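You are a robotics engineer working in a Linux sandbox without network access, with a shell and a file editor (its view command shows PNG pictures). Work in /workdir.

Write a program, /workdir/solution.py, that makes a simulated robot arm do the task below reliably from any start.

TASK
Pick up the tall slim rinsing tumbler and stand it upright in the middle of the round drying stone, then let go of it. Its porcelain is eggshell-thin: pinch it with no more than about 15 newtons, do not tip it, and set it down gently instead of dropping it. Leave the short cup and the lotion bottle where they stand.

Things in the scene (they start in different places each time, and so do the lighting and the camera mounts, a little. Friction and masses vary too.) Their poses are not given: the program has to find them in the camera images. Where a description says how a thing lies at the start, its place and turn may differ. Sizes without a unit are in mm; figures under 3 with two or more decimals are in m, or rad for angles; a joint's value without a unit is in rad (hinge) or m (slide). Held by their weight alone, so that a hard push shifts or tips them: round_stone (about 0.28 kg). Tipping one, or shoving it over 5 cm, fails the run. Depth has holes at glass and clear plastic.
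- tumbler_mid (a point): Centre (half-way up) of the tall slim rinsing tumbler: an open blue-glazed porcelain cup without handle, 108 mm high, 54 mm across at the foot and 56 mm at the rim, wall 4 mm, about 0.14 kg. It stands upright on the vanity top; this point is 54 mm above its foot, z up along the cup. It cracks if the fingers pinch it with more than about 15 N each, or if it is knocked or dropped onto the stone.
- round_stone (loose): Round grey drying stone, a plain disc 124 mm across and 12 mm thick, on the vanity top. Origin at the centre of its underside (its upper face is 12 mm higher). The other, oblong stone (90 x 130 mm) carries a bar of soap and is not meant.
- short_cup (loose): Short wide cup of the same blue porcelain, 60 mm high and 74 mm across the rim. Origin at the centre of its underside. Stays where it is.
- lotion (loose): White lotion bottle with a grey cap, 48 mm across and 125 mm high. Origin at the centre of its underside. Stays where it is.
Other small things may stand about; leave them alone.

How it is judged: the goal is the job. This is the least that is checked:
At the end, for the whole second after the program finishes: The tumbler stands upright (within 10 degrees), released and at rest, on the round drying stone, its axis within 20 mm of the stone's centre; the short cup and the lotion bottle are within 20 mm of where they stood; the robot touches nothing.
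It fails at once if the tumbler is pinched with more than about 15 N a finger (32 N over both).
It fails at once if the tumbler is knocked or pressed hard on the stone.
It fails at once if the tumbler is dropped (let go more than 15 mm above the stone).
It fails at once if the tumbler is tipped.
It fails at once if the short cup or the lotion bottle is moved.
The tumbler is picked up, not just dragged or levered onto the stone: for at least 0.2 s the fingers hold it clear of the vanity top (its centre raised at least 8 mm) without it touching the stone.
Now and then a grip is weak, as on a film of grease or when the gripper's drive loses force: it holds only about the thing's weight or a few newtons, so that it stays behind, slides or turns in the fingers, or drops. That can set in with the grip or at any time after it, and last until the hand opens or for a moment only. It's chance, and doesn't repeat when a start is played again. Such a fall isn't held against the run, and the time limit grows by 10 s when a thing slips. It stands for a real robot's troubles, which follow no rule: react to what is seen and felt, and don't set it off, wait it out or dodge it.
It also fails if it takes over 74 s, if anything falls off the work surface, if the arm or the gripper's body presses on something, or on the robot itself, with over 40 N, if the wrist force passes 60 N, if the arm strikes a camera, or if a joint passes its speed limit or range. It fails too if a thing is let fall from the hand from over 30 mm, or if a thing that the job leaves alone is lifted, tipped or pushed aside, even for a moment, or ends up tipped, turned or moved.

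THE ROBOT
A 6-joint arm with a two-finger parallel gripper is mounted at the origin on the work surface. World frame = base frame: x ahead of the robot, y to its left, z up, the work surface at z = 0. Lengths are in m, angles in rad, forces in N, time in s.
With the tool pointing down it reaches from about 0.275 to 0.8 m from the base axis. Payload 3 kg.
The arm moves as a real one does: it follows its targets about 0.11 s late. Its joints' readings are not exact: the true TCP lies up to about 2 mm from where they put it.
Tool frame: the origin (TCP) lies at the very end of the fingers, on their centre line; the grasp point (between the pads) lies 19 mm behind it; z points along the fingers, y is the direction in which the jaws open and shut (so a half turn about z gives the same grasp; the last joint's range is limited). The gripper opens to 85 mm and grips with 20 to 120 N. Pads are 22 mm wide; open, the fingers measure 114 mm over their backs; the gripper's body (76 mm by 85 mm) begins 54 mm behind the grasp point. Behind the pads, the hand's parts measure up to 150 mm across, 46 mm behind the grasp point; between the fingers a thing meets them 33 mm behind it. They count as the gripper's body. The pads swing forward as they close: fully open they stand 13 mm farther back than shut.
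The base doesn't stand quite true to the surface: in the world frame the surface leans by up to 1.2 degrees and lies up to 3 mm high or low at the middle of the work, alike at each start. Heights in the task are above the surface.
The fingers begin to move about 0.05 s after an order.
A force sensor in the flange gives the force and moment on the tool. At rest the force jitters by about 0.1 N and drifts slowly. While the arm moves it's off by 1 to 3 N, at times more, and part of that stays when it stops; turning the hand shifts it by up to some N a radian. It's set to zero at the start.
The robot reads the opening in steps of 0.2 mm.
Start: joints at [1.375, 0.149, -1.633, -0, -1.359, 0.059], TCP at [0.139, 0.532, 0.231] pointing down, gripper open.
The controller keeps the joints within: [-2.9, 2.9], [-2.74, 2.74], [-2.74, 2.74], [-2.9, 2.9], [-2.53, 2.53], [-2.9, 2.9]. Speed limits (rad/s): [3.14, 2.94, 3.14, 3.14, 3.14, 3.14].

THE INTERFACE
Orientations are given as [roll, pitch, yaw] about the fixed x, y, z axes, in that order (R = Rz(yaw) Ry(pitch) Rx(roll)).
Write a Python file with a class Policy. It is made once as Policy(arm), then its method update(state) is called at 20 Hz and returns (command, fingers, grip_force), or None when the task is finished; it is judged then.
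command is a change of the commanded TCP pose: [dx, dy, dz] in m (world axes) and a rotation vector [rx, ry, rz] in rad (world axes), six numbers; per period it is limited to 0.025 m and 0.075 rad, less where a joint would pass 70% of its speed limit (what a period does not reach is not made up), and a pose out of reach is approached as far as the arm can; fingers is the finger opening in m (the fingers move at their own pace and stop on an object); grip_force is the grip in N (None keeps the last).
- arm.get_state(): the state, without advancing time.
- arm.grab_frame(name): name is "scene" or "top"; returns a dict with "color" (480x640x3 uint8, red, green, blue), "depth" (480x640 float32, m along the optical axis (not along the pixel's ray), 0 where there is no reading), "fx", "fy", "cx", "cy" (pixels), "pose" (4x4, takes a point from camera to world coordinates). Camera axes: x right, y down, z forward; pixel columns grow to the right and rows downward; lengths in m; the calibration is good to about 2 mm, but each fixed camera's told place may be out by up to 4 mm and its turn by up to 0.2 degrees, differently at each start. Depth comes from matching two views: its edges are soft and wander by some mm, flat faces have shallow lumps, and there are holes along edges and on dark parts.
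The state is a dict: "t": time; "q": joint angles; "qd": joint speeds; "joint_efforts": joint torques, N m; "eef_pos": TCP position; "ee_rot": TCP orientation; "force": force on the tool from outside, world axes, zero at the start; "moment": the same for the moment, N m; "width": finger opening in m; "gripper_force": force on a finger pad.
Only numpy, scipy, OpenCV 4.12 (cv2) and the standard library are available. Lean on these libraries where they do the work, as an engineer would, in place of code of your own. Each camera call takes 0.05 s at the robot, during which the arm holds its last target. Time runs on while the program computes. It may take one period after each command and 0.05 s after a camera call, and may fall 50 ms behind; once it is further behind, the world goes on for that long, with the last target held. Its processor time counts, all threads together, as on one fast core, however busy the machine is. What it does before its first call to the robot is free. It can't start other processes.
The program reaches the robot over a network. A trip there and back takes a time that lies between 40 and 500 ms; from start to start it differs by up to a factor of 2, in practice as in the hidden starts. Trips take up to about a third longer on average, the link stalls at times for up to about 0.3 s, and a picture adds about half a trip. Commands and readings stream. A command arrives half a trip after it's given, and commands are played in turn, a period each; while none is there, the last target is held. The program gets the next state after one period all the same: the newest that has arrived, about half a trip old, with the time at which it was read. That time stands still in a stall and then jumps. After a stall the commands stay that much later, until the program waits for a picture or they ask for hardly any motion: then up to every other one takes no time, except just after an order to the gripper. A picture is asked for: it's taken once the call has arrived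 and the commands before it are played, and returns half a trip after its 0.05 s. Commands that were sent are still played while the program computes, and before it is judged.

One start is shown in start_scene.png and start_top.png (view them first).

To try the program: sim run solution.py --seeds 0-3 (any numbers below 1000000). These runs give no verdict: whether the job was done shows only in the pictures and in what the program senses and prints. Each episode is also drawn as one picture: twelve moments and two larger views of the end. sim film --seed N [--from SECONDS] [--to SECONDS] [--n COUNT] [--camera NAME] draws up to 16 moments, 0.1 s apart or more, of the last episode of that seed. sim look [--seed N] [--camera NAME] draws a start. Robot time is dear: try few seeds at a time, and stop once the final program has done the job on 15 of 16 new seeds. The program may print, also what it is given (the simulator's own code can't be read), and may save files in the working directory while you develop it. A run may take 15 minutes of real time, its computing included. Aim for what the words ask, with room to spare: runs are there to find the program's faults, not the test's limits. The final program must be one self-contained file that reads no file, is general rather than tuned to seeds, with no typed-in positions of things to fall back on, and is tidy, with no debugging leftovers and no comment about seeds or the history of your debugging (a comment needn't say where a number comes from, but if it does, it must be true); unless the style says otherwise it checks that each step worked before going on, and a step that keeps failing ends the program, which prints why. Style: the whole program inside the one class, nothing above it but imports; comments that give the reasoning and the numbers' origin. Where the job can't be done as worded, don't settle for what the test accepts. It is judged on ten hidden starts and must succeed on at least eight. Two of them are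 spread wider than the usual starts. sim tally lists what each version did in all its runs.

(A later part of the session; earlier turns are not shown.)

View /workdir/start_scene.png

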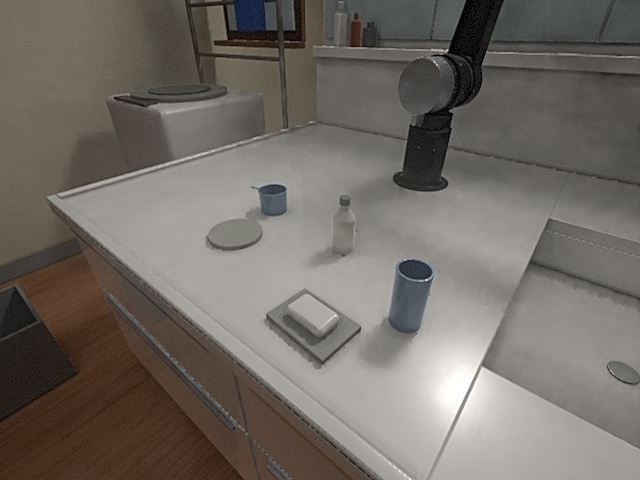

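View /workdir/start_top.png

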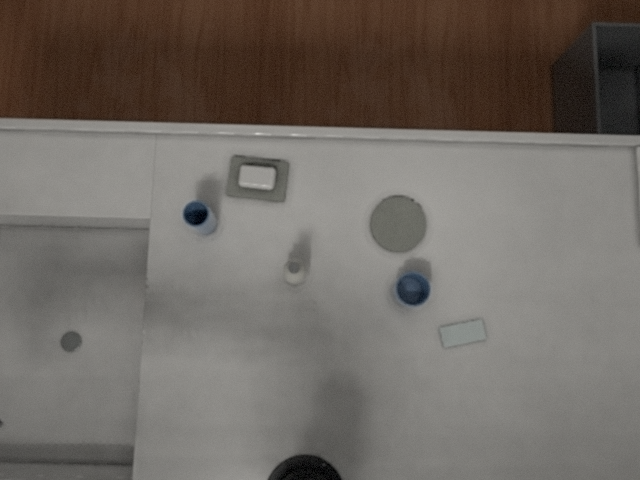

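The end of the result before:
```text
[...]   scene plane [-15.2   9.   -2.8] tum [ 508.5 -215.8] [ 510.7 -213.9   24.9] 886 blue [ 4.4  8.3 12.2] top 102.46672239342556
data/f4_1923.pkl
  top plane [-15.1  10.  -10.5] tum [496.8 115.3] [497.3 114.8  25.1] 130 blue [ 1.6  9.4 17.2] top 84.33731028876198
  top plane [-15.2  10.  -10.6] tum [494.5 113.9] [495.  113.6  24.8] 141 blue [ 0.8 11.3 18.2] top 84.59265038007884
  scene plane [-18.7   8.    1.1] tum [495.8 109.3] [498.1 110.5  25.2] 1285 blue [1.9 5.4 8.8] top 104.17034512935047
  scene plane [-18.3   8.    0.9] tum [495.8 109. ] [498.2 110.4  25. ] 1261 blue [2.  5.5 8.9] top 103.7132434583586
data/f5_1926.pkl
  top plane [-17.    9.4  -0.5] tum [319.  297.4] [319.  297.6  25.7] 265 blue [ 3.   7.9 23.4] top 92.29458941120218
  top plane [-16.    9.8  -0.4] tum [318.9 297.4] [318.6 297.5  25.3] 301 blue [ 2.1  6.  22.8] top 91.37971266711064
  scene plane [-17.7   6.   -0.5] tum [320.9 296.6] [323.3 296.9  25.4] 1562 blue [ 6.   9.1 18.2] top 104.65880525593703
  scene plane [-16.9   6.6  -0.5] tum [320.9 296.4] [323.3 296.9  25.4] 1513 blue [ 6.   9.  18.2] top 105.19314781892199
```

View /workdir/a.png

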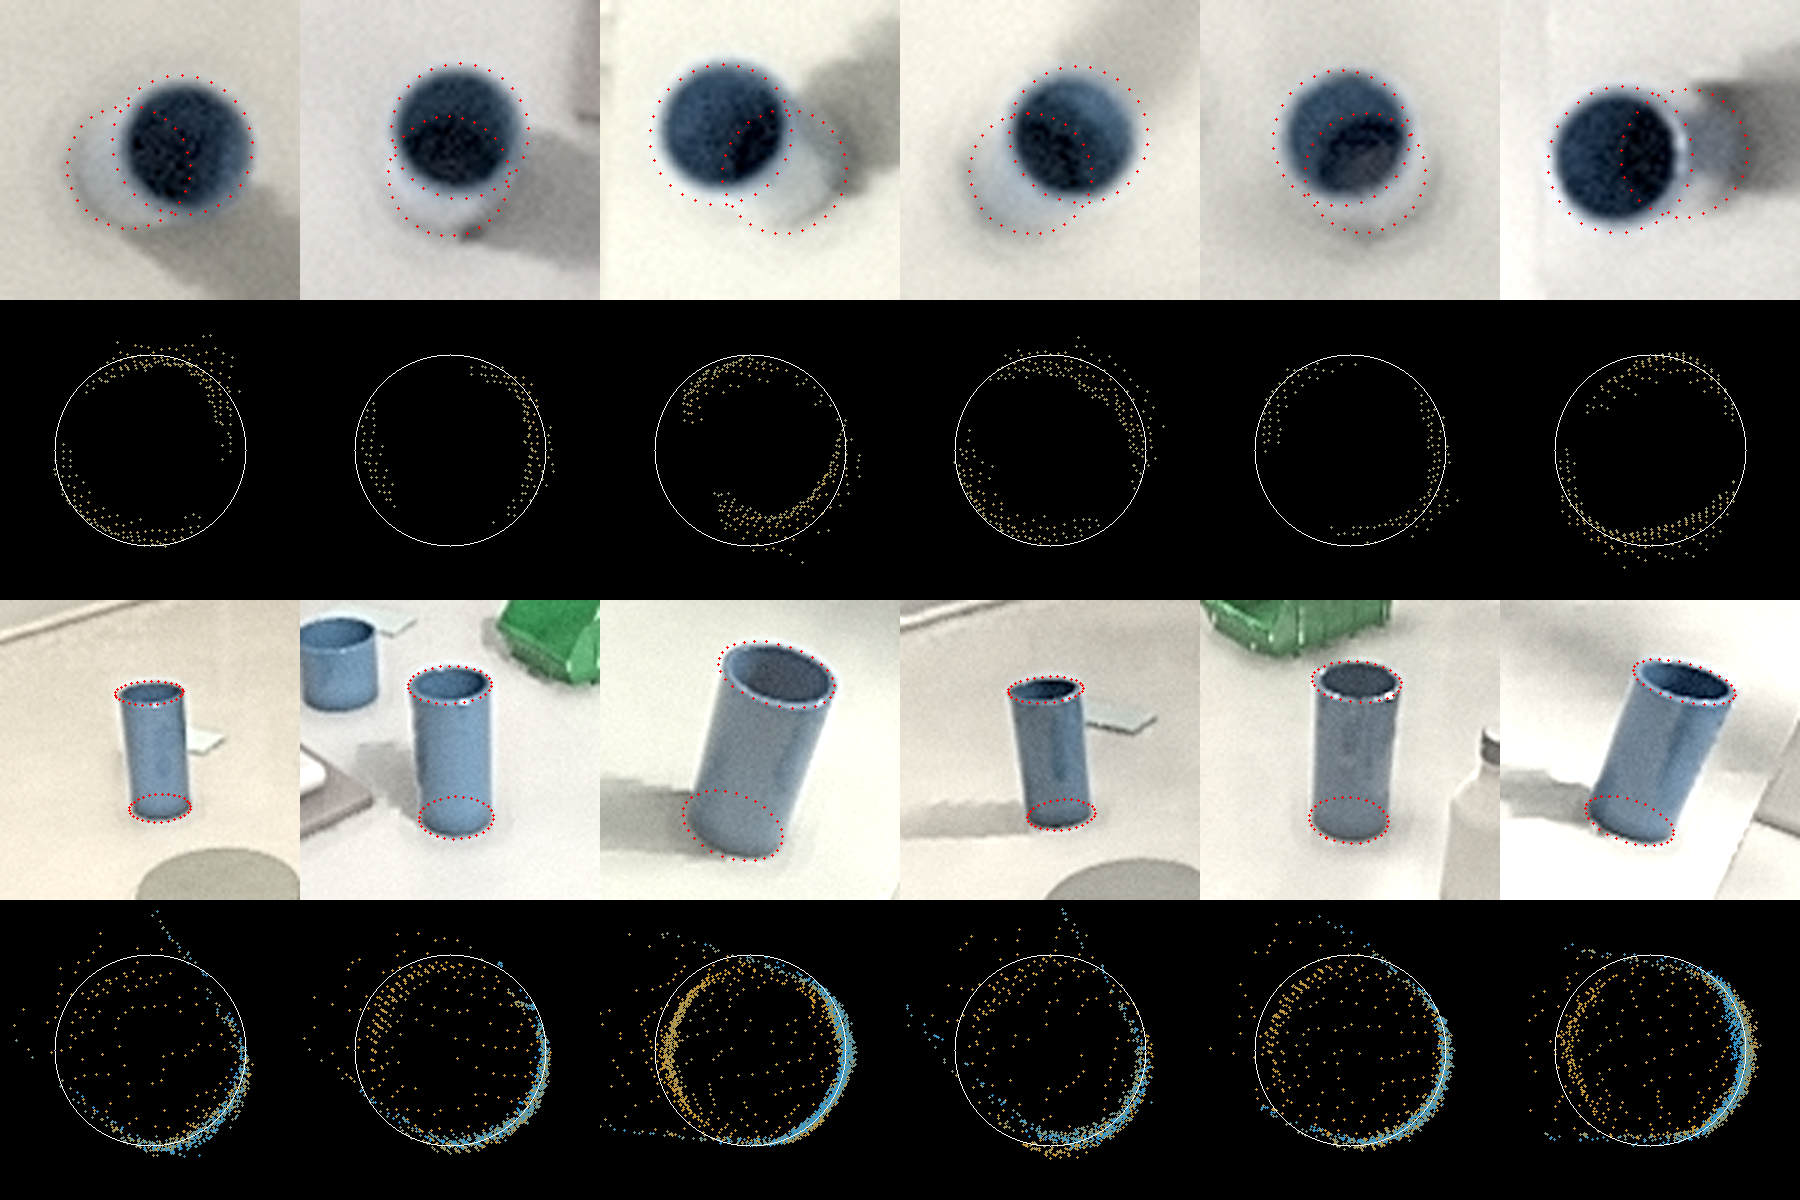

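```bash
cd /workdir; cat > exp.py <<'E'
import numpy as np, pickle, os, cv2
from scipy.optimize import least_squares
from scipy.spatial.transform import Rotation as Ro
def cloud(f):
    v,u=np.mgrid[:480,:640]; d=f['depth']
    P=np.stack([(u-f['cx'])/f['fx']*d,(v-f['cy'])/f['fy']*d,d],-1)
    return P@f['pose'][:3,:3].T+f['pose'][:3,3]
def find(f,n):
    P=cloud(f); ok=f['depth']>0
    m=ok&(P[...,0]>.15)&(P[...,0]<.7)&(P[...,1]>-.45)&(P[...,1]<.3)&(abs(P[...,2])<.025)
    Q=P[m][::7];A=np.c_[Q[:,:2],np.ones(len(Q))];w=np.ones(len(Q),bool)
    for t in (.01,.006,.004,.004): c=np.linalg.lstsq(A[w],Q[w,2],rcond=None)[0];w=abs(A@c-Q[:,2])<t
    h=P[...,2]-(P[...,0]*c[0]+P[...,1]*c[1]+c[2])
    col=cv2.GaussianBlur(f['color'],(0,0),1).astype(float); b=(col[...,2]-col[...,0])/(col.sum(-1)+10)
    m=ok&(P[...,0]>.15)&(P[...,0]<.8)&(abs(P[...,1])<.5)&(h>.08)&(h<.12)&(b>.04)
    c0=np.median(P[m][:,:2],0)
    near=ok&(np.linalg.norm(P[...,:2]-c0,axis=-1)<.055)&(h>(.02 if n=='scene' else .07))&(h<.09+(n=='top'))
    Q=P[near][:,:2]-np.outer(h[near]-.07,-c[:2]);H=h[near]
    return least_squares(lambda x:np.linalg.norm(Q-x,axis=1)-(.027+H/108 if n=='scene' else .025),c0,loss='cauchy',f_scale=.002).x,c
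class Policy:
    def __init__(s, arm):
        s.arm=arm; st=arm.get_state(); s.p=st['eef_pos'].copy(); s.R=Ro.from_euler('xyz',st['ee_rot']); s.w=.085; s.g=s.run(); s.log=[]; s.fr=[];s.tag=''
    def update(s,st):
        s.st=st
        c=next(s.g,None)
        s.log.append(dict(st,cp=s.p.copy(),cw=s.w,tag=s.tag))
        if len(s.log)%20==0 or c is None: pickle.dump(s.log,open('/workdir/data/log.pkl','wb'))
        return None if c is None else (c,s.w,20.)
    def wait(s,n):
        for i in range(n): yield np.zeros(6)
    def move(s,p,v,R=None):
        d=p-s.p; r=np.zeros(3) if R is None else (R*s.R.inv()).as_rotvec()
        n=int(max(np.linalg.norm(d)/v,np.linalg.norm(r)/.8)*1.57/.05)+2
        u=np.diff(.5-.5*np.cos(np.linspace(0,np.pi,n+1)))
        for k in u:
            s.p=s.p+d*k; yield np.r_[d*k,r*k]
        if R is not None: s.R=R
    def snap(s):
        s.fr.append({n:s.arm.grab_frame(n) for n in('top','scene')}); pickle.dump(s.fr,open('/workdir/data/snap.pkl','wb'))
    def run(s):
        r=[find(s.arm.grab_frame(n),n) for n in('top','scene')]
        xy=(r[0][0]+r[1][0])/2; c=(r[0][1]+r[1][1])/2; print(r)
        z=c@[*xy,1]; n=np.array([-c[0],-c[1],1]); n/=np.linalg.norm(n)
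        R=Ro.from_rotvec(np.cross([0,0,1],n))*Ro.from_euler('xyz',[np.pi,0,0])
        g=np.array([*xy,z+.068])
        s.tag='go'; yield from s.move(g+n*.15,.25,R); yield from s.wait(10)
        s.tag='down'; yield from s.move(g,.1); yield from s.wait(15)
        s.snap()
        s.tag='close'
        while s.w>.07: s.w-=.001; yield np.zeros(6)
        while s.st['gripper_force']<8 and s.w>.04:
            s.w-=.00008; yield np.zeros(6)
        s.tag='hold'; yield from s.wait(20)
        s.tag='lift'; yield from s.move(g+n*.022,.03); yield from s.wait(20)
        s.snap()
        s.tag='carry'; yield from s.move(g+n*.022+[-.05,-.05,0],.06); yield from s.wait(15)
        s.tag='carry2'; yield from s.move(g+n*.022,.06); yield from s.wait(15)
        s.tag='lower'; yield from s.move(g+n*.005,.03); yield from s.wait(15)
        s.tag='touch'
        for i in range(70):
            s.p=s.p-n*.0001; yield np.r_[-n*.0001,0,0,0]
        yield from s.wait(15)
        s.tag='open'
        for i in range(40): s.w+=.0002; yield np.zeros(6)
        s.w=.085; yield from s.wait(20)
        s.tag='up'; yield from s.move(g+n*.1,.1); yield from s.wait(10)
E
cat > pl.py <<'E'
import pickle,sys,numpy as np
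np.set_printoptions(precision=2,suppress=True,linewidth=200,floatmode='fixed',sign=' ')
L=pickle.load(open(sys.argv[1],'rb')); k=int(sys.argv[2]); a=float(sys.argv[3]) if len(sys.argv)>3 else 0; b=float(sys.argv[4]) if len(sys.argv)>4 else 1e9
for l in L[::k]:
  if a<=l['t']<=b: print('%5.2f %-6s'%(l['t'],l['tag']),'z %.1f'%(l['eef_pos'][2]*1e3),np.round((l['eef_pos']-l['cp'])*1e3,1),'w %.2f %.1f gf %.2f'%(l['cw']*1e3,l['width']*1e3,l['gripper_force']),l['force'],l['moment'])
E
sim run exp.py --seeds 0; python3 pl.py data/log.pkl 3 3
```

```text
seed 0: ran (39.55 s)
  peaks (forces smoothed over 0.04 s; joint_speed as a share of its limit): {'wrist_N': 28.95, 'joint_speed': 0.15}
  printed:
    [(array([0.51634579, 0.28272926]), array([-0.01523664,  0.00880684,  0.0076844 ])), (array([0.51390843, 0.27896765]), array([-0.0190077 ,  0.01100942,  0.01102136]))]
seed 0 drawn, picture: /workdir/pics/film_7_0.png
1 run
 3.00 go     z 225.2 [-49.00  30.30   3.20] w 85.00 85.0 gf 0.00 [ 3.43 -4.46 -0.35] [-0.13 -0.14 -0.03]
 3.12 go     z 224.8 [-42.70  26.90   3.20] w 85.00 85.0 gf 0.00 [ 3.76 -3.99 -1.18] [-0.17 -0.14 -0.04]
 3.29 go     z 223.9 [-29.80  18.90   2.50] w 85.00 85.0 gf 0.00 [ 3.60 -4.01 -0.66] [-0.15 -0.13 -0.04]
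 3.44 go     z 222.5 [-18.30  12.00   1.20] w 85.00 85.0 gf 0.00 [ 3.33 -4.11  0.26] [-0.15 -0.13 -0.03]
 3.59 go     z 221.8 [-7.80  5.20  0.60] w 85.00 85.0 gf 0.00 [ 3.95 -3.73 -0.80] [-0.15 -0.16 -0.05]
 3.73 go     z 221.7 [-1.90  1.40  0.40] w 85.00 85.0 gf 0.00 [ 4.04 -4.15 -1.19] [-0.16 -0.16 -0.05]
 3.89 go     z 221.7 [-0.00  0.20  0.40] w 85.00 85.0 gf 0.00 [ 3.60 -4.75 -0.42] [-0.18 -0.11 -0.06]
 4.05 down   z 221.8 [-0.00  0.20  0.60] w 85.00 85.0 gf 0.00 [ 3.34 -4.58 -0.46] [-0.15 -0.12 -0.05]
 4.20 down   z 221.8 [ 0.10  0.20  3.00] w 85.00 85.0 gf 0.00 [ 3.39 -4.30 -0.12] [-0.16 -0.13 -0.05]
 4.34 down   z 221.9 [ 0.20  0.20  8.00] w 85.00 85.0 gf 0.00 [ 3.62 -4.47 -0.39] [-0.17 -0.13 -0.04]
 4.49 down   z 221.9 [  0.30   0.10  15.50] w 85.00 85.0 gf 0.00 [ 3.42 -4.41 -0.55] [-0.16 -0.12 -0.05]
 4.63 down   z 220.4 [  1.20   0.40  23.70] w 85.00 85.0 gf 0.00 [ 3.39 -4.20  0.09] [-0.16 -0.13 -0.05]
 4.80 down   z 212.1 [  1.60   0.40  27.00] w 85.00 85.0 gf 0.00 [ 3.51 -4.38 -0.48] [-0.15 -0.12 -0.03]
 4.95 down   z 201.9 [ 1.00 -0.20 29.70] w 85.00 85.0 gf 0.00 [ 4.04 -4.40 -0.62] [-0.17 -0.14 -0.04]
 5.08 down   z 192.0 [ 1.10 -0.50 33.70] w 85.00 85.0 gf 0.00 [ 3.76 -4.45 -0.19] [-0.15 -0.14 -0.04]
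 5.24 down   z 178.7 [ 1.10 -0.80 34.80] w 85.00 85.0 gf 0.00 [ 4.26 -4.63 -0.51] [-0.14 -0.15 -0.06]
 5.39 down   z 165.1 [ 1.20 -1.10 35.50] w 85.00 85.0 gf 0.00 [ 4.13 -4.33 -0.33] [-0.16 -0.17 -0.05]
 5.53 down   z 151.6 [ 1.10 -0.90 35.70] w 85.00 85.0 gf 0.00 [ 4.07 -4.98 -0.26] [-0.16 -0.13 -0.06]
 5.68 down   z 137.2 [ 1.20 -1.20 33.80] w 85.00 85.0 gf 0.00 [ 3.93 -5.09  0.01] [-0.20 -0.12 -0.04]
 5.83 down   z 123.2 [ 1.30 -1.40 30.80] w 85.00 85.0 gf 0.00 [ 4.29 -4.38 -0.52] [-0.15 -0.15 -0.05]
 5.99 down   z 109.4 [ 1.20 -1.30 25.90] w 85.00 85.0 gf 0.00 [ 4.33 -3.50 -0.01] [-0.15 -0.15 -0.04]
 6.15 down   z 97.1 [ 0.60 -0.40 20.30] w 85.00 85.0 gf 0.00 [ 4.36 -4.14  0.26] [-0.14 -0.16 -0.05]
 6.30 down   z 87.3 [ 0.40 -0.00 14.60] w 85.00 85.0 gf 0.00 [ 3.39 -4.37 -0.06] [-0.14 -0.14 -0.05]
 6.44 down   z 80.1 [ 0.20  0.10  8.80] w 85.00 85.0 gf 0.00 [ 3.72 -4.32 -0.43] [-0.16 -0.14 -0.04]
 6.58 down   z 75.1 [ 0.20  0.10  3.80] w 85.00 85.0 gf 0.00 [ 3.72 -4.18 -0.09] [-0.15 -0.13 -0.04]
 6.74 down   z 72.3 [ 0.10  0.10  1.00] w 85.00 85.0 gf 0.00 [ 3.68 -3.86 -0.32] [-0.15 -0.14 -0.05]
 6.90 down   z 71.9 [ 0.20  0.20  0.60] w 85.00 85.0 gf 0.00 [ 3.20 -4.16 -0.18] [-0.14 -0.12 -0.04]
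 7.05 down   z 71.9 [ 0.20  0.20  0.60] w 85.00 85.0 gf 0.00 [ 3.47 -4.07 -0.39] [-0.14 -0.12 -0.04]
 7.20 down   z 71.9 [ 0.20  0.20  0.60] w 85.00 85.0 gf 0.00 [ 3.40 -3.71 -0.61] [-0.15 -0.12 -0.04]
 8.04 close  z 71.9 [-0.00  0.50  0.60] w 82.00 85.0 gf 0.00 [ 3.46 -4.26 -0.56] [-0.17 -0.13 -0.04]
 8.18 close  z 71.9 [-0.00  0.50  0.60] w 79.00 84.3 gf 0.00 [ 3.72 -4.57 -0.49] [-0.16 -0.14 -0.05]
 8.34 close  z 71.9 [-0.00  0.50  0.60] w 76.00 81.7 gf 0.00 [ 3.47 -4.31 -0.06] [-0.16 -0.13 -0.05]
 8.48 close  z 71.9 [-0.00  0.50  0.60] w 73.00 79.0 gf 0.00 [ 3.69 -4.56 -0.24] [-0.17 -0.13 -0.04]
 8.63 close  z 71.9 [-0.00  0.50  0.60] w 70.00 76.1 gf 0.00 [ 3.66 -4.54 -0.61] [-0.15 -0.13 -0.05]
 8.78 close  z 71.9 [-0.00  0.50  0.60] w 69.76 73.1 gf 0.00 [ 3.79 -4.33 -0.39] [-0.15 -0.13 -0.04]
 8.93 close  z 71.9 [-0.00  0.50  0.60] w 69.52 70.1 gf 0.00 [ 3.34 -4.44 -0.36] [-0.16 -0.13 -0.04]
 9.08 close  z 71.9 [-0.00  0.50  0.60] w 69.28 69.7 gf 0.00 [ 3.25 -4.51 -0.24] [-0.16 -0.13 -0.04]
 9.22 close  z 71.9 [-0.00  0.50  0.60] w 69.04 69.6 gf 0.00 [ 3.42 -4.76 -0.06] [-0.17 -0.13 -0.05]
 9.38 close  z 71.9 [-0.00  0.50  0.60] w 68.80 69.4 gf 0.00 [ 3.68 -4.30 -0.36] [-0.16 -0.12 -0.05]
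 9.53 close  z 71.9 [-0.00  0.50  0.60] w 68.56 69.0 gf 0.00 [ 3.68 -4.72 -0.42] [-0.17 -0.13 -0.04]
 9.68 close  z 71.9 [-0.00  0.50  0.60] w 68.32 68.8 gf 0.00 [ 3.53 -4.65 -0.28] [-0.17 -0.13 -0.04]
 9.84 close  z 71.9 [-0.00  0.50  0.60] w 68.08 68.6 gf 0.00 [ 3.51 -4.88 -0.05] [-0.16 -0.13 -0.04]
 9.97 close  z 71.9 [-0.00  0.50  0.60] w 67.84 68.4 gf 0.00 [ 3.36 -4.73 -0.10] [-0.18 -0.13 -0.05]
10.12 close  z 71.9 [-0.00  0.50  0.60] w 67.60 68.1 gf 0.00 [ 3.49 -4.51 -0.26] [-0.16 -0.13 -0.04]
10.28 close  z 71.9 [-0.00  0.50  0.60] w 67.36 67.9 gf 0.00 [ 3.55 -4.85 -0.01] [-0.17 -0.12 -0.05]
10.44 close  z 71.9 [-0.00  0.50  0.60] w 67.12 67.7 gf 0.00 [ 3.45 -4.55  0.07] [-0.16 -0.13 -0.06]
10.57 close  z 71.9 [-0.00  0.50  0.60] w 66.88 67.3 gf 0.00 [ 3.25 -4.70 -0.04] [-0.17 -0.12 -0.05]
10.73 close  z 71.9 [-0.00  0.50  0.60] w 66.64 67.1 gf 0.00 [ 3.39 -4.70 -0.40] [-0.16 -0.13 -0.04]
10.88 close  z 71.9 [-0.00  0.50  0.60] w 66.40 67.0 gf 0.00 [ 3.57 -4.60  0.07] [-0.17 -0.13 -0.05]
11.03 close  z 71.9 [-0.00  0.50  0.60] w 66.16 66.6 gf 0.00 [ 3.39 -4.73  0.03] [-0.16 -0.13 -0.05]
11.18 close  z 71.9 [-0.00  0.50  0.60] w 65.92 66.4 gf 0.00 [ 3.56 -4.65 -0.12] [-0.16 -0.13 -0.06]
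11.34 close  z 71.9 [-0.00  0.50  0.60] w 65.68 66.2 gf 0.00 [ 3.41 -4.48 -0.27] [-0.17 -0.11 -0.05]
11.47 close  z 71.9 [-0.00  0.50  0.60] w 65.44 66.0 gf 0.00 [ 3.42 -4.68 -0.29] [-0.16 -0.13 -0.04]
11.64 close  z 71.9 [-0.00  0.50  0.60] w 65.20 65.7 gf 0.00 [ 3.08 -4.78  0.07] [-0.16 -0.13 -0.04]
11.78 close  z 71.9 [-0.00  0.50  0.60] w 64.96 65.5 gf 0.00 [ 3.74 -4.65 -0.12] [-0.16 -0.13 -0.03]
11.94 close  z 71.9 [-0.00  0.50  0.60] w 64.72 65.3 gf 0.00 [ 3.42 -4.35 -0.13] [-0.17 -0.12 -0.04]
12.08 close  z 71.9 [-0.00  0.50  0.60] w 64.48 64.9 gf 0.00 [ 3.37 -4.78  0.00] [-0.17 -0.13 -0.05]
12.22 close  z 71.9 [-0.00  0.50  0.60] w 64.24 64.7 gf 0.00 [ 3.22 -4.33 -0.19] [-0.17 -0.12 -0.04]
12.38 close  z 71.9 [-0.00  0.50  0.60] w 64.00 64.5 gf 0.00 [ 3.42 -4.32 -0.09] [-0.16 -0.13 -0.04]
12.53 close  z 71.9 [-0.00  0.50  0.60] w 63.76 64.4 gf 0.00 [ 3.43 -4.61 -0.29] [-0.18 -0.13 -0.04]
12.68 close  z 71.9 [-0.00  0.50  0.60] w 63.52 64.0 gf 0.00 [ 3.56 -4.51 -0.26] [-0.17 -0.12 -0.04]
12.81 close  z 71.9 [-0.00  0.50  0.60] w 63.28 63.8 gf 0.00 [ 3.82 -4.08 -0.12] [-0.16 -0.13 -0.04]
12.97 close  z 71.9 [-0.00  0.50  0.60] w 63.04 63.6 gf 0.00 [ 3.54 -4.45 -0.24] [-0.17 -0.13 -0.03]
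13.14 close  z 71.9 [-0.00  0.50  0.60] w 62.80 63.2 gf 0.00 [ 3.73 -4.56 -0.04] [-0.17 -0.15 -0.04]
13.28 close  z 71.9 [-0.00  0.50  0.60] w 62.56 63.1 gf 0.00 [ 3.47 -4.82 -0.02] [-0.16 -0.12 -0.04]
13.43 close  z 71.9 [-0.00  0.50  0.60] w 62.32 62.9 gf 0.00 [ 3.26 -4.52 -0.02] [-0.16 -0.12 -0.04]
13.58 close  z 71.9 [-0.00  0.50  0.60] w 62.08 62.5 gf 0.00 [ 3.48 -4.45 -0.01] [-0.16 -0.13 -0.05]
13.73 close  z 71.9 [-0.00  0.50  0.60] w 61.84 62.3 gf 0.00 [ 3.70 -4.54  0.06] [-0.16 -0.14 -0.05]
13.89 close  z 71.9 [-0.00  0.50  0.60] w 61.60 62.1 gf 0.00 [ 3.63 -4.46 -0.34] [-0.16 -0.13 -0.04]
14.04 close  z 71.9 [-0.00  0.50  0.60] w 61.36 61.9 gf 0.00 [ 3.41 -4.38 -0.09] [-0.16 -0.13 -0.05]
14.18 close  z 71.9 [-0.00  0.50  0.60] w 61.12 61.6 gf 0.00 [ 3.36 -4.41 -0.13] [-0.16 -0.12 -0.05]
14.34 close  z 71.9 [-0.00  0.50  0.60] w 60.88 61.4 gf 0.00 [ 3.27 -4.61 -0.08] [-0.15 -0.13 -0.04]
14.48 close  z 71.9 [-0.00  0.50  0.60] w 60.64 61.2 gf 0.00 [ 3.40 -4.56 -0.12] [-0.16 -0.11 -0.04]
14.63 close  z 71.9 [-0.00  0.50  0.60] w 60.40 60.8 gf 0.00 [ 3.36 -4.87 -0.13] [-0.17 -0.12 -0.04]
14.78 close  z 71.9 [-0.00  0.50  0.60] w 60.16 60.6 gf 0.00 [ 3.57 -4.63 -0.27] [-0.17 -0.12 -0.04]
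14.93 close  z 71.9 [-0.00  0.50  0.60] w 59.92 60.4 gf 0.00 [ 3.65 -4.66 -0.26] [-0.17 -0.13 -0.04]
15.09 close  z 71.9 [-0.00  0.50  0.60] w 59.68 60.3 gf 0.00 [ 3.34 -4.58  0.01] [-0.17 -0.12 -0.04]
15.22 close  z 71.9 [-0.00  0.50  0.60] w 59.44 60.1 gf 0.00 [ 3.45 -4.64 -0.22] [-0.17 -0.12 -0.04]
15.38 close  z 71.9 [-0.00  0.50  0.60] w 59.20 59.7 gf 0.00 [ 3.23 -4.73 -0.26] [-0.17 -0.13 -0.05]
15.53 close  z 71.9 [-0.00  0.50  0.60] w 58.96 59.5 gf 0.00 [ 3.37 -4.72 -0.17] [-0.17 -0.13 -0.05]
15.68 close  z 71.9 [-0.00  0.50  0.60] w 58.72 59.3 gf 0.00 [ 3.66 -4.80  0.04] [-0.18 -0.13 -0.05]
15.82 close  z 71.9 [-0.00  0.50  0.60] w 58.48 59.0 gf 0.00 [ 3.39 -4.80 -0.00] [-0.17 -0.13 -0.05]
15.98 close  z 71.9 [-0.00  0.50  0.60] w 58.24 58.8 gf 0.00 [ 3.55 -4.44 -0.23] [-0.16 -0.13 -0.04]
16.13 close  z 71.9 [-0.00  0.50  0.60] w 58.00 58.6 gf 0.14 [ 3.32 -4.92  0.15] [-0.22 -0.13 -0.05]
16.27 close  z 71.9 [-0.00  0.50  0.60] w 57.76 58.2 gf 0.21 [ 3.45 -5.00  0.50] [-0.23 -0.14 -0.04]
16.40 close  z 71.9 [-0.00  0.50  0.60] w 57.52 58.0 gf 0.17 [ 3.03 -5.06  0.15] [-0.23 -0.13 -0.04]
16.57 close  z 71.9 [-0.00  0.50  0.60] w 57.28 57.8 gf 0.20 [ 3.44 -4.93  0.17] [-0.25 -0.14 -0.04]
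16.73 close  z 71.9 [-0.00  0.50  0.60] w 57.04 57.7 gf 0.21 [ 3.43 -4.67  0.44] [-0.24 -0.13 -0.04]
16.88 close  z 71.9 [-0.00  0.50  0.60] w 56.80 57.3 gf 0.21 [ 3.75 -4.99  0.23] [-0.24 -0.14 -0.04]
17.04 close  z 71.9 [-0.00  0.50  0.60] w 56.56 57.1 gf 0.16 [ 3.24 -5.23  0.38] [-0.23 -0.13 -0.04]
17.18 close  z 71.9 [-0.00  0.50  0.60] w 56.32 56.9 gf 0.59 [ 3.54 -5.07  0.75] [-0.29 -0.13 -0.04]
17.33 close  z 71.9 [-0.00  0.50  0.60] w 56.08 56.7 gf 3.17 [ 3.08 -5.68  3.30] [-0.37 -0.07 -0.06]
17.49 close  z 71.9 [-0.00  0.50  0.60] w 55.84 56.5 gf 7.15 [ 2.56 -6.67  6.23] [-0.49  0.04 -0.06]
17.63 hold   z 72.0 [ 0.00  0.50  0.70] w 55.84 56.4 gf 11.09 [ 2.04 -6.71  8.46] [-0.56  0.13 -0.06]
17.78 hold   z 72.0 [ 0.00  0.50  0.70] w 55.84 56.2 gf 15.80 [ 1.34 -7.06 11.51] [-0.62  0.23 -0.07]
17.93 hold   z 72.0 [ 0.00  0.50  0.70] w 55.84 56.2 gf 16.50 [ 1.39 -6.87 11.92] [-0.62  0.23 -0.07]
18.08 hold   z 72.0 [ 0.00  0.50  0.70] w 55.84 56.2 gf 16.50 [ 1.43 -7.00 11.51] [-0.61  0.24 -0.06]
18.23 hold   z 72.0 [ 0.00  0.50  0.70] w 55.84 56.2 gf 16.50 [ 1.36 -7.18 11.82] [-0.62  0.24 -0.08]
18.38 hold   z 72.0 [ 0.00  0.50  0.70] w 55.84 56.2 gf 16.50 [ 1.55 -6.56 11.69] [-0.62  0.23 -0.07]
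18.53 lift   z 72.0 [ 0.00  0.50  0.60] w 55.84 56.2 gf 16.50 [ 1.43 -6.99 11.82] [-0.63  0.23 -0.07]
18.68 lift   z 72.0 [-0.00  0.50 -0.70] w 55.84 56.2 gf 16.50 [ 1.45 -6.98 11.83] [-0.60  0.23 -0.07]
18.82 lift   z 72.0 [-0.10  0.60 -3.30] w 55.84 56.2 gf 16.50 [ 1.47 -7.22 11.69] [-0.61  0.23 -0.07]
18.98 lift   z 72.0 [-0.10  0.60 -6.90] w 55.84 56.2 gf 16.50 [ 1.48 -7.08 11.63] [-0.64  0.23 -0.07]
19.14 lift   z 72.0 [ -0.20   0.60 -11.00] w 55.84 56.2 gf 16.50 [ 1.20 -7.13 11.57] [-0.61  0.23 -0.08]
19.29 lift   z 72.1 [ -0.80   0.40 -14.90] w 55.84 56.2 gf 16.49 [ 5.34 -3.63  6.73] [ 0.06 -0.47 -0.05]
19.43 lift   z 74.0 [ -3.40  -1.10 -16.30] w 55.84 56.2 gf 16.91 [ 3.97 -4.11 -1.89] [-0.16 -0.15 -0.05]
19.57 lift   z 80.1 [ -3.30  -1.00 -12.40] w 55.84 56.2 gf 16.91 [ 4.35 -4.60 -1.65] [-0.16 -0.16 -0.05]
19.73 lift   z 88.2 [-1.10  0.50 -5.10] w 55.84 56.2 gf 16.91 [ 3.92 -4.27 -1.09] [-0.16 -0.15 -0.05]
19.89 lift   z 91.9 [-0.60  0.70 -1.50] w 55.84 56.2 gf 16.91 [ 3.59 -4.41 -1.76] [-0.18 -0.14 -0.04]
20.04 lift   z 93.3 [-0.50  0.80  0.00] w 55.84 56.2 gf 16.91 [ 3.66 -3.97 -1.22] [-0.13 -0.14 -0.04]
20.18 lift   z 93.6 [-0.40  0.90  0.30] w 55.84 56.2 gf 16.91 [ 3.99 -3.82 -1.61] [-0.15 -0.14 -0.04]
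20.33 lift   z 93.7 [-0.40  0.90  0.40] w 55.84 56.2 gf 16.91 [ 3.94 -3.87 -1.50] [-0.15 -0.15 -0.05]
20.47 lift   z 93.7 [-0.40  0.90  0.40] w 55.84 56.2 gf 16.91 [ 4.02 -4.31 -1.66] [-0.15 -0.16 -0.05]
20.63 lift   z 93.7 [-0.40  0.90  0.40] w 55.84 56.2 gf 16.91 [ 4.23 -4.24 -1.78] [-0.14 -0.16 -0.04]
20.77 carry  z 93.7 [-0.30  1.00  0.40] w 55.84 56.2 gf 16.91 [ 4.08 -4.15 -1.78] [-0.14 -0.16 -0.05]
21.64 carry  z 93.8 [ 1.20  1.80  0.50] w 55.84 56.2 gf 16.91 [ 3.90 -4.12 -1.67] [-0.15 -0.14 -0.05]
21.78 carry  z 93.8 [ 3.80  4.40  0.50] w 55.84 56.2 gf 16.91 [ 4.17 -4.25 -1.47] [-0.14 -0.15 -0.04]
21.93 carry  z 95.5 [ 8.10  8.50  2.20] w 55.84 56.2 gf 16.91 [ 3.78 -4.46 -0.82] [-0.16 -0.14 -0.05]
22.06 carry  z 97.4 [ 12.40  13.00   4.10] w 55.84 56.2 gf 16.91 [ 4.09 -4.16 -1.00] [-0.15 -0.16 -0.05]
22.15 carry  z 96.3 [ 14.40  16.20   3.00] w 55.84 56.2 gf 16.91 [ 4.02 -3.87 -1.76] [-0.14 -0.16 -0.04]
22.38 carry  z 94.4 [ 13.70  14.40   1.10] w 55.84 56.2 gf 16.91 [ 4.10 -3.79 -1.44] [-0.15 -0.14 -0.05]
22.52 carry  z 94.5 [ 19.10  19.20   1.20] w 55.84 56.2 gf 16.91 [ 4.56 -3.08 -1.15] [-0.11 -0.19 -0.05]
22.68 carry  z 93.6 [ 19.90  20.10   0.30] w 55.84 56.2 gf 16.91 [ 4.02 -4.50 -1.86] [-0.16 -0.15 -0.03]
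22.84 carry  z 93.9 [ 18.80  18.90   0.60] w 55.84 56.2 gf 16.91 [ 4.18 -3.96 -1.06] [-0.14 -0.14 -0.04]
22.98 carry  z 94.0 [ 17.80  17.80   0.70] w 55.84 56.2 gf 16.91 [ 3.95 -4.74 -1.26] [-0.18 -0.15 -0.05]
23.13 carry  z 94.0 [ 14.60  14.60   0.70] w 55.84 56.2 gf 16.91 [ 4.63 -3.87 -1.73] [-0.15 -0.17 -0.06]
23.26 carry  z 94.0 [ 11.80  11.80   0.70] w 55.84 56.2 gf 16.91 [ 3.59 -3.88 -1.26] [-0.14 -0.14 -0.05]
23.42 carry  z 94.0 [ 7.20  7.20  0.70] w 55.84 56.2 gf 16.91 [ 4.16 -4.03 -1.29] [-0.15 -0.16 -0.06]
23.59 carry  z 94.0 [ 3.10  3.10  0.70] w 55.84 56.2 gf 16.91 [ 5.13 -5.19 -1.56] [-0.20 -0.17 -0.07]
23.73 carry  z 94.0 [ 1.20  1.20  0.70] w 55.84 56.2 gf 16.91 [ 3.69 -5.01 -1.26] [-0.18 -0.13 -0.05]
23.88 carry  z 94.0 [ 0.30  0.30  0.70] w 55.84 56.2 gf 16.91 [ 4.09 -4.45 -2.02] [-0.16 -0.14 -0.06]
24.03 carry  z 94.0 [ 0.20  0.20  0.60] w 55.84 56.2 gf 16.91 [ 4.08 -4.67 -2.12] [-0.16 -0.14 -0.06]
24.06 carry2 z 94.0 [ 0.10  0.10  0.60] w 55.84 56.2 gf 16.91 [ 4.09 -4.47 -2.15] [-0.17 -0.16 -0.04]
24.33 carry2 z 94.0 [-1.10 -1.10  0.60] w 55.84 56.2 gf 16.91 [ 4.31 -4.58 -2.06] [-0.16 -0.15 -0.05]
24.48 carry2 z 94.0 [-3.60 -3.60  0.60] w 55.84 56.2 gf 16.91 [ 4.29 -4.30 -2.49] [-0.16 -0.15 -0.05]
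24.63 carry2 z 94.0 [-7.50 -7.50  0.60] w 55.84 56.2 gf 16.91 [ 4.04 -4.36 -2.31] [-0.17 -0.15 -0.05]
24.77 carry2 z 93.9 [-12.30 -12.30   0.60] w 55.84 56.2 gf 16.91 [ 4.08 -4.51 -2.09] [-0.16 -0.15 -0.04]
24.93 carry2 z 94.7 [-14.90 -16.20   1.40] w 55.84 56.2 gf 16.91 [ 3.76 -3.96 -1.89] [-0.16 -0.14 -0.05]
25.09 carry2 z 94.5 [-14.10 -18.30   1.20] w 55.84 56.2 gf 16.91 [ 3.77 -4.36 -1.98] [-0.17 -0.13 -0.05]
25.24 carry2 z 93.9 [-15.90 -19.30   0.60] w 55.84 56.2 gf 16.91 [ 3.69 -6.08 -1.09] [-0.21 -0.11 -0.05]
25.38 carry2 z 93.9 [-17.40 -19.10   0.50] w 55.84 56.2 gf 16.91 [ 4.21 -5.42 -1.13] [-0.19 -0.16 -0.06]
25.52 carry2 z 93.9 [-17.00 -17.50   0.50] w 55.84 56.2 gf 16.91 [ 3.44 -4.58 -1.30] [-0.15 -0.11 -0.04]
25.69 carry2 z 93.8 [-14.80 -14.80   0.50] w 55.84 56.2 gf 16.91 [ 3.07 -4.93 -0.82] [-0.17 -0.13 -0.06]
25.83 carry2 z 93.8 [-12.50 -12.40   0.50] w 55.84 56.2 gf 16.91 [ 3.86 -4.81 -1.15] [-0.17 -0.14 -0.05]
25.98 carry2 z 93.8 [-9.00 -9.00  0.50] w 55.84 56.2 gf 16.91 [ 3.61 -4.56 -0.37] [-0.16 -0.14 -0.05]
26.12 carry2 z 93.8 [-5.40 -5.30  0.50] w 55.84 56.2 gf 16.91 [ 4.16 -5.09 -1.46] [-0.18 -0.14 -0.06]
26.28 carry2 z 93.8 [-2.10 -2.00  0.50] w 55.84 56.2 gf 16.91 [ 3.38 -4.30 -2.33] [-0.17 -0.13 -0.04]
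26.42 carry2 z 93.8 [-0.50 -0.40  0.50] w 55.84 56.2 gf 16.91 [ 3.12 -5.34 -1.57] [-0.17 -0.12 -0.04]
26.57 carry2 z 93.8 [ 0.00  0.10  0.50] w 55.84 56.2 gf 16.91 [ 3.25 -5.24 -1.46] [-0.18 -0.12 -0.03]
26.73 carry2 z 93.8 [ 0.00  0.10  0.50] w 55.84 56.2 gf 16.91 [ 3.09 -5.30 -1.57] [-0.20 -0.11 -0.04]
26.88 lower  z 93.8 [ 0.00  0.10  0.60] w 55.84 56.2 gf 16.91 [ 2.94 -5.39 -1.52] [-0.20 -0.12 -0.04]
26.92 lower  z 93.8 [ 0.10  0.10  2.30] w 55.84 56.2 gf 16.91 [ 3.10 -5.42 -1.61] [-0.20 -0.11 -0.04]
27.18 lower  z 93.8 [ 0.10  0.10  5.60] w 55.84 56.2 gf 16.91 [ 3.15 -5.43 -1.62] [-0.20 -0.11 -0.05]
27.34 lower  z 93.8 [ 0.20  0.00  9.70] w 55.84 56.2 gf 16.91 [ 3.21 -5.39 -1.38] [-0.20 -0.11 -0.04]
27.49 lower  z 93.2 [ 0.10 -0.10 13.00] w 55.84 56.2 gf 16.91 [ 3.51 -4.60 -1.07] [-0.17 -0.13 -0.04]
27.62 lower  z 91.1 [-0.10 -0.30 13.80] w 55.84 56.2 gf 16.92 [ 3.08 -4.66 -1.37] [-0.17 -0.10 -0.04]
27.78 lower  z 88.2 [  2.20   1.10  11.90] w 55.84 56.2 gf 16.91 [ 3.12 -4.64 -0.85] [-0.18 -0.12 -0.04]
27.93 lower  z 83.7 [ 2.00  0.90  7.40] w 55.84 56.2 gf 16.91 [ 2.80 -4.87 -1.25] [-0.16 -0.12 -0.05]
28.08 lower  z 79.2 [ 0.80  0.20  2.90] w 55.84 56.2 gf 16.91 [ 4.51 -4.66 -1.25] [-0.18 -0.15 -0.05]
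28.23 lower  z 77.3 [ 0.50 -0.00  1.00] w 55.84 56.2 gf 16.91 [ 3.72 -4.63 -1.88] [-0.17 -0.14 -0.04]
28.38 lower  z 77.0 [ 0.20  0.40  0.70] w 55.84 56.2 gf 16.91 [ 4.37 -4.65 -1.18] [-0.16 -0.16 -0.06]
28.42 lower  z 77.0 [ 0.10  0.50  0.70] w 55.84 56.2 gf 16.91 [ 3.89 -4.29 -0.92] [-0.15 -0.15 -0.06]
28.68 touch  z 76.9 [-0.10  0.60  0.90] w 55.84 56.2 gf 16.91 [ 4.67 -4.51 -1.24] [-0.16 -0.17 -0.06]
28.82 touch  z 76.9 [-0.10  0.60  1.10] w 55.84 56.2 gf 16.91 [ 4.22 -4.30 -1.40] [-0.16 -0.16 -0.05]
28.98 touch  z 76.8 [-0.10  0.60  1.40] w 55.84 56.2 gf 16.91 [ 4.62 -4.42 -1.38] [-0.16 -0.17 -0.05]
29.12 touch  z 76.7 [-0.10  0.80  1.60] w 55.84 56.2 gf 16.91 [ 4.48 -4.46 -0.90] [-0.17 -0.16 -0.05]
29.27 touch  z 76.6 [-0.20  1.00  1.70] w 55.84 56.2 gf 16.91 [ 4.33 -4.82 -1.30] [-0.17 -0.17 -0.05]
29.43 touch  z 75.6 [-0.30  0.90  1.10] w 55.84 56.2 gf 16.91 [ 4.08 -4.80 -1.36] [-0.17 -0.16 -0.05]
29.57 touch  z 75.4 [-0.20  1.00  1.20] w 55.84 56.2 gf 16.91 [ 3.81 -4.82 -1.50] [-0.17 -0.15 -0.04]
29.73 touch  z 75.3 [-0.10  1.10  1.40] w 55.84 56.2 gf 16.91 [ 4.19 -4.55 -1.58] [-0.17 -0.15 -0.05]
29.88 touch  z 74.6 [-0.60  0.70  1.00] w 55.84 56.2 gf 16.91 [ 3.72 -3.68 -1.42] [-0.14 -0.13 -0.05]
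30.03 touch  z 74.3 [-0.50  0.80  1.00] w 55.84 56.2 gf 16.91 [ 3.80 -4.20 -1.18] [-0.14 -0.15 -0.05]
30.15 touch  z 74.2 [-0.50  0.80  1.10] w 55.84 56.2 gf 16.91 [ 3.83 -4.37 -0.95] [-0.15 -0.16 -0.04]
30.32 touch  z 73.9 [-0.40  0.80  1.20] w 55.84 56.2 gf 16.91 [ 4.00 -4.35 -1.27] [-0.14 -0.15 -0.04]
30.48 touch  z 73.8 [-0.30  0.90  1.40] w 55.84 56.2 gf 16.91 [ 4.26 -4.29 -1.38] [-0.15 -0.17 -0.06]
30.63 touch  z 73.5 [-0.20  0.90  1.40] w 55.84 56.2 gf 16.91 [ 4.09 -4.56 -1.10] [-0.15 -0.16 -0.04]
30.78 touch  z 73.2 [-0.10  1.00  1.40] w 55.84 56.2 gf 16.91 [ 4.32 -3.99 -0.54] [-0.15 -0.15 -0.04]
30.93 touch  z 73.0 [ 0.00  1.00  1.50] w 55.84 56.2 gf 16.91 [ 3.94 -4.46 -0.30] [-0.16 -0.14 -0.04]
31.07 touch  z 72.3 [-0.40  0.80  1.10] w 55.84 56.2 gf 16.91 [ 3.65 -4.80 -1.03] [-0.17 -0.13 -0.05]
31.24 touch  z 72.1 [-0.50  0.70  1.20] w 55.84 56.2 gf 17.09 [ 3.59 -4.38  1.98] [-0.16 -0.04 -0.03]
31.38 touch  z 72.1 [-0.40  0.80  1.50] w 55.84 56.2 gf 17.13 [ 3.41 -4.64  2.31] [-0.27 -0.03 -0.05]
31.52 touch  z 72.0 [-0.10  0.90  1.70] w 55.84 56.2 gf 17.62 [ 2.34 -4.62 10.85] [-0.25  0.17 -0.06]
31.68 touch  z 72.0 [-0.10  0.90  2.00] w 55.84 56.2 gf 17.88 [ 1.78 -4.56 15.15] [-0.25  0.25 -0.06]
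31.82 touch  z 72.0 [-0.10  0.90  2.30] w 55.84 56.2 gf 17.88 [ 2.04 -4.58 15.20] [-0.24  0.25 -0.06]
31.82 touch  z 72.0 [-0.10  0.90  2.60] w 55.84 56.2 gf 17.88 [ 2.04 -4.58 15.20] [-0.24  0.25 -0.06]
32.14 touch  z 72.0 [ 0.00  1.00  2.70] w 55.84 56.2 gf 17.97 [ 0.68 -6.18 16.43] [-0.53  0.48 -0.06]
32.26 touch  z 72.0 [ 0.00  1.00  2.70] w 55.84 56.2 gf 18.21 [ 0.17 -6.08 20.61] [-0.53  0.58 -0.06]
32.44 touch  z 71.9 [ 0.00  1.00  2.60] w 55.84 56.2 gf 18.70 [-0.77 -6.17 28.84] [-0.53  0.75 -0.05]
32.58 touch  z 71.9 [ 0.00  1.00  2.60] w 55.84 56.2 gf 18.70 [-0.60 -5.89 28.82] [-0.54  0.76 -0.05]
32.73 touch  z 71.9 [ 0.00  1.00  2.60] w 55.84 56.2 gf 18.70 [-0.76 -6.14 29.04] [-0.54  0.77 -0.06]
32.88 open   z 71.9 [ 0.00  1.00  2.60] w 56.24 56.2 gf 18.70 [-0.62 -6.21 28.98] [-0.53  0.76 -0.06]
33.04 open   z 71.9 [ 0.00  1.00  2.60] w 56.84 56.2 gf 18.70 [-0.74 -6.27 28.82] [-0.54  0.78 -0.06]
33.19 open   z 71.9 [-0.00  1.00  2.60] w 57.44 56.4 gf 13.58 [ 0.25 -5.85 25.34] [-0.47  0.62 -0.04]
33.33 open   z 71.1 [ 0.30  1.20  1.80] w 58.04 56.7 gf 1.20 [ 4.38 -4.89  2.22] [-0.27 -0.11 -0.05]
33.48 open   z 69.6 [-0.00  0.90  0.30] w 58.64 57.5 gf 0.05 [ 3.83 -3.62 -0.01] [-0.12 -0.14 -0.04]
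33.62 open   z 69.3 [-0.40  0.70 -0.10] w 59.24 58.0 gf 0.00 [ 3.47 -3.76 -0.54] [-0.15 -0.13 -0.05]
33.78 open   z 69.3 [-0.40  0.70 -0.10] w 59.84 58.6 gf 0.00 [ 3.64 -4.08 -0.81] [-0.16 -0.14 -0.05]
33.92 open   z 69.2 [-0.40  0.70 -0.10] w 60.44 59.1 gf 0.00 [ 3.66 -3.98 -0.22] [-0.15 -0.14 -0.05]
34.09 open   z 69.3 [-0.10  0.30 -0.00] w 61.04 59.9 gf 0.00 [ 4.07 -3.97 -0.20] [-0.14 -0.15 -0.04]
34.23 open   z 69.3 [ 0.30 -0.40 -0.00] w 61.64 60.4 gf 0.00 [ 3.87 -4.17 -0.27] [-0.14 -0.15 -0.05]
34.39 open   z 69.3 [ 0.30 -0.40 -0.00] w 62.24 61.0 gf 0.00 [ 3.83 -4.27 -0.07] [-0.15 -0.15 -0.05]
34.52 open   z 69.3 [ 0.30 -0.40 -0.00] w 62.84 61.6 gf 0.00 [ 3.89 -4.33  0.14] [-0.15 -0.14 -0.06]
34.68 open   z 69.3 [ 0.30 -0.40 -0.00] w 63.44 62.3 gf 0.00 [ 4.00 -4.55  0.06] [-0.16 -0.14 -0.05]
34.83 open   z 69.3 [ 0.30 -0.40 -0.00] w 85.00 62.9 gf 0.00 [ 3.98 -4.35  0.34] [-0.15 -0.14 -0.04]
34.98 open   z 69.3 [ 0.30 -0.40 -0.00] w 85.00 63.4 gf 0.00 [ 3.99 -4.44  0.04] [-0.15 -0.14 -0.05]
35.13 open   z 69.3 [ 0.30 -0.40 -0.00] w 85.00 67.3 gf 0.00 [ 4.14 -4.18  0.01] [-0.15 -0.15 -0.05]
35.29 open   z 69.3 [ 0.30 -0.40 -0.00] w 85.00 84.8 gf 0.00 [ 3.73 -4.24 -0.04] [-0.14 -0.15 -0.05]
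35.43 open   z 69.3 [ 0.30 -0.40 -0.00] w 85.00 85.0 gf 0.00 [ 4.12 -4.39  0.06] [-0.16 -0.14 -0.05]
35.58 open   z 69.3 [ 0.30 -0.40 -0.00] w 85.00 85.0 gf 0.00 [ 3.90 -4.43  0.17] [-0.16 -0.14 -0.05]
35.73 open   z 69.3 [ 0.30 -0.40 -0.00] w 85.00 85.0 gf 0.00 [ 3.99 -4.55  0.23] [-0.16 -0.14 -0.04]
35.88 up     z 69.3 [ 0.30 -0.40 -0.90] w 85.00 85.0 gf 0.00 [ 3.65 -4.62 -0.10] [-0.17 -0.14 -0.05]
36.02 up     z 69.3 [ 0.20 -0.40 -5.40] w 85.00 85.0 gf 0.00 [ 3.67 -4.59 -0.19] [-0.16 -0.14 -0.05]
36.17 up     z 69.3 [  0.10  -0.30 -13.30] w 85.00 85.0 gf 0.00 [ 3.86 -4.41 -0.00] [-0.16 -0.14 -0.05]
36.34 up     z 69.3 [ -1.00  -0.70 -24.10] w 85.00 85.0 gf 0.00 [ 3.59 -4.90 -0.30] [-0.16 -0.14 -0.03]
36.47 up     z 71.4 [ -3.90  -2.20 -34.90] w 85.00 85.0 gf 0.00 [ 4.22 -3.80 -0.77] [-0.13 -0.17 -0.05]
36.62 up     z 84.1 [ -3.00  -1.30 -36.20] w 85.00 85.0 gf 0.00 [ 2.99 -4.31 -1.32] [-0.15 -0.12 -0.04]
36.77 up     z 99.1 [ -1.20   0.10 -35.10] w 85.00 85.0 gf 0.00 [ 3.97 -3.94  0.04] [-0.15 -0.15 -0.05]
36.91 up     z 111.8 [ -1.00   0.60 -35.30] w 85.00 85.0 gf 0.00 [ 4.86 -4.83 -1.44] [-0.17 -0.15 -0.06]
37.08 up     z 128.5 [ -0.80   1.00 -29.50] w 85.00 85.0 gf 0.00 [ 3.55 -4.87  0.24] [-0.15 -0.14 -0.05]
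37.23 up     z 141.4 [ -0.30   0.50 -24.60] w 85.00 85.0 gf 0.00 [ 3.90 -5.30 -0.11] [-0.18 -0.14 -0.04]
37.38 up     z 153.9 [ -0.10   0.40 -16.50] w 85.00 85.0 gf 0.00 [ 4.17 -5.11 -0.20] [-0.18 -0.15 -0.04]
37.51 up     z 161.9 [-0.10  0.40 -9.40] w 85.00 85.0 gf 0.00 [ 3.73 -5.02 -1.01] [-0.17 -0.13 -0.03]
37.68 up     z 169.3 [-0.00  0.40 -2.00] w 85.00 85.0 gf 0.00 [ 2.91 -4.81 -0.08] [-0.16 -0.12 -0.04]
37.83 up     z 171.6 [-0.00  0.40  0.30] w 85.00 85.0 gf 0.00 [ 3.94 -4.27 -0.23] [-0.15 -0.15 -0.05]
37.99 up     z 171.8 [ 0.20  0.00  0.50] w 85.00 85.0 gf 0.00 [ 3.95 -4.07 -0.93] [-0.15 -0.14 -0.05]
```

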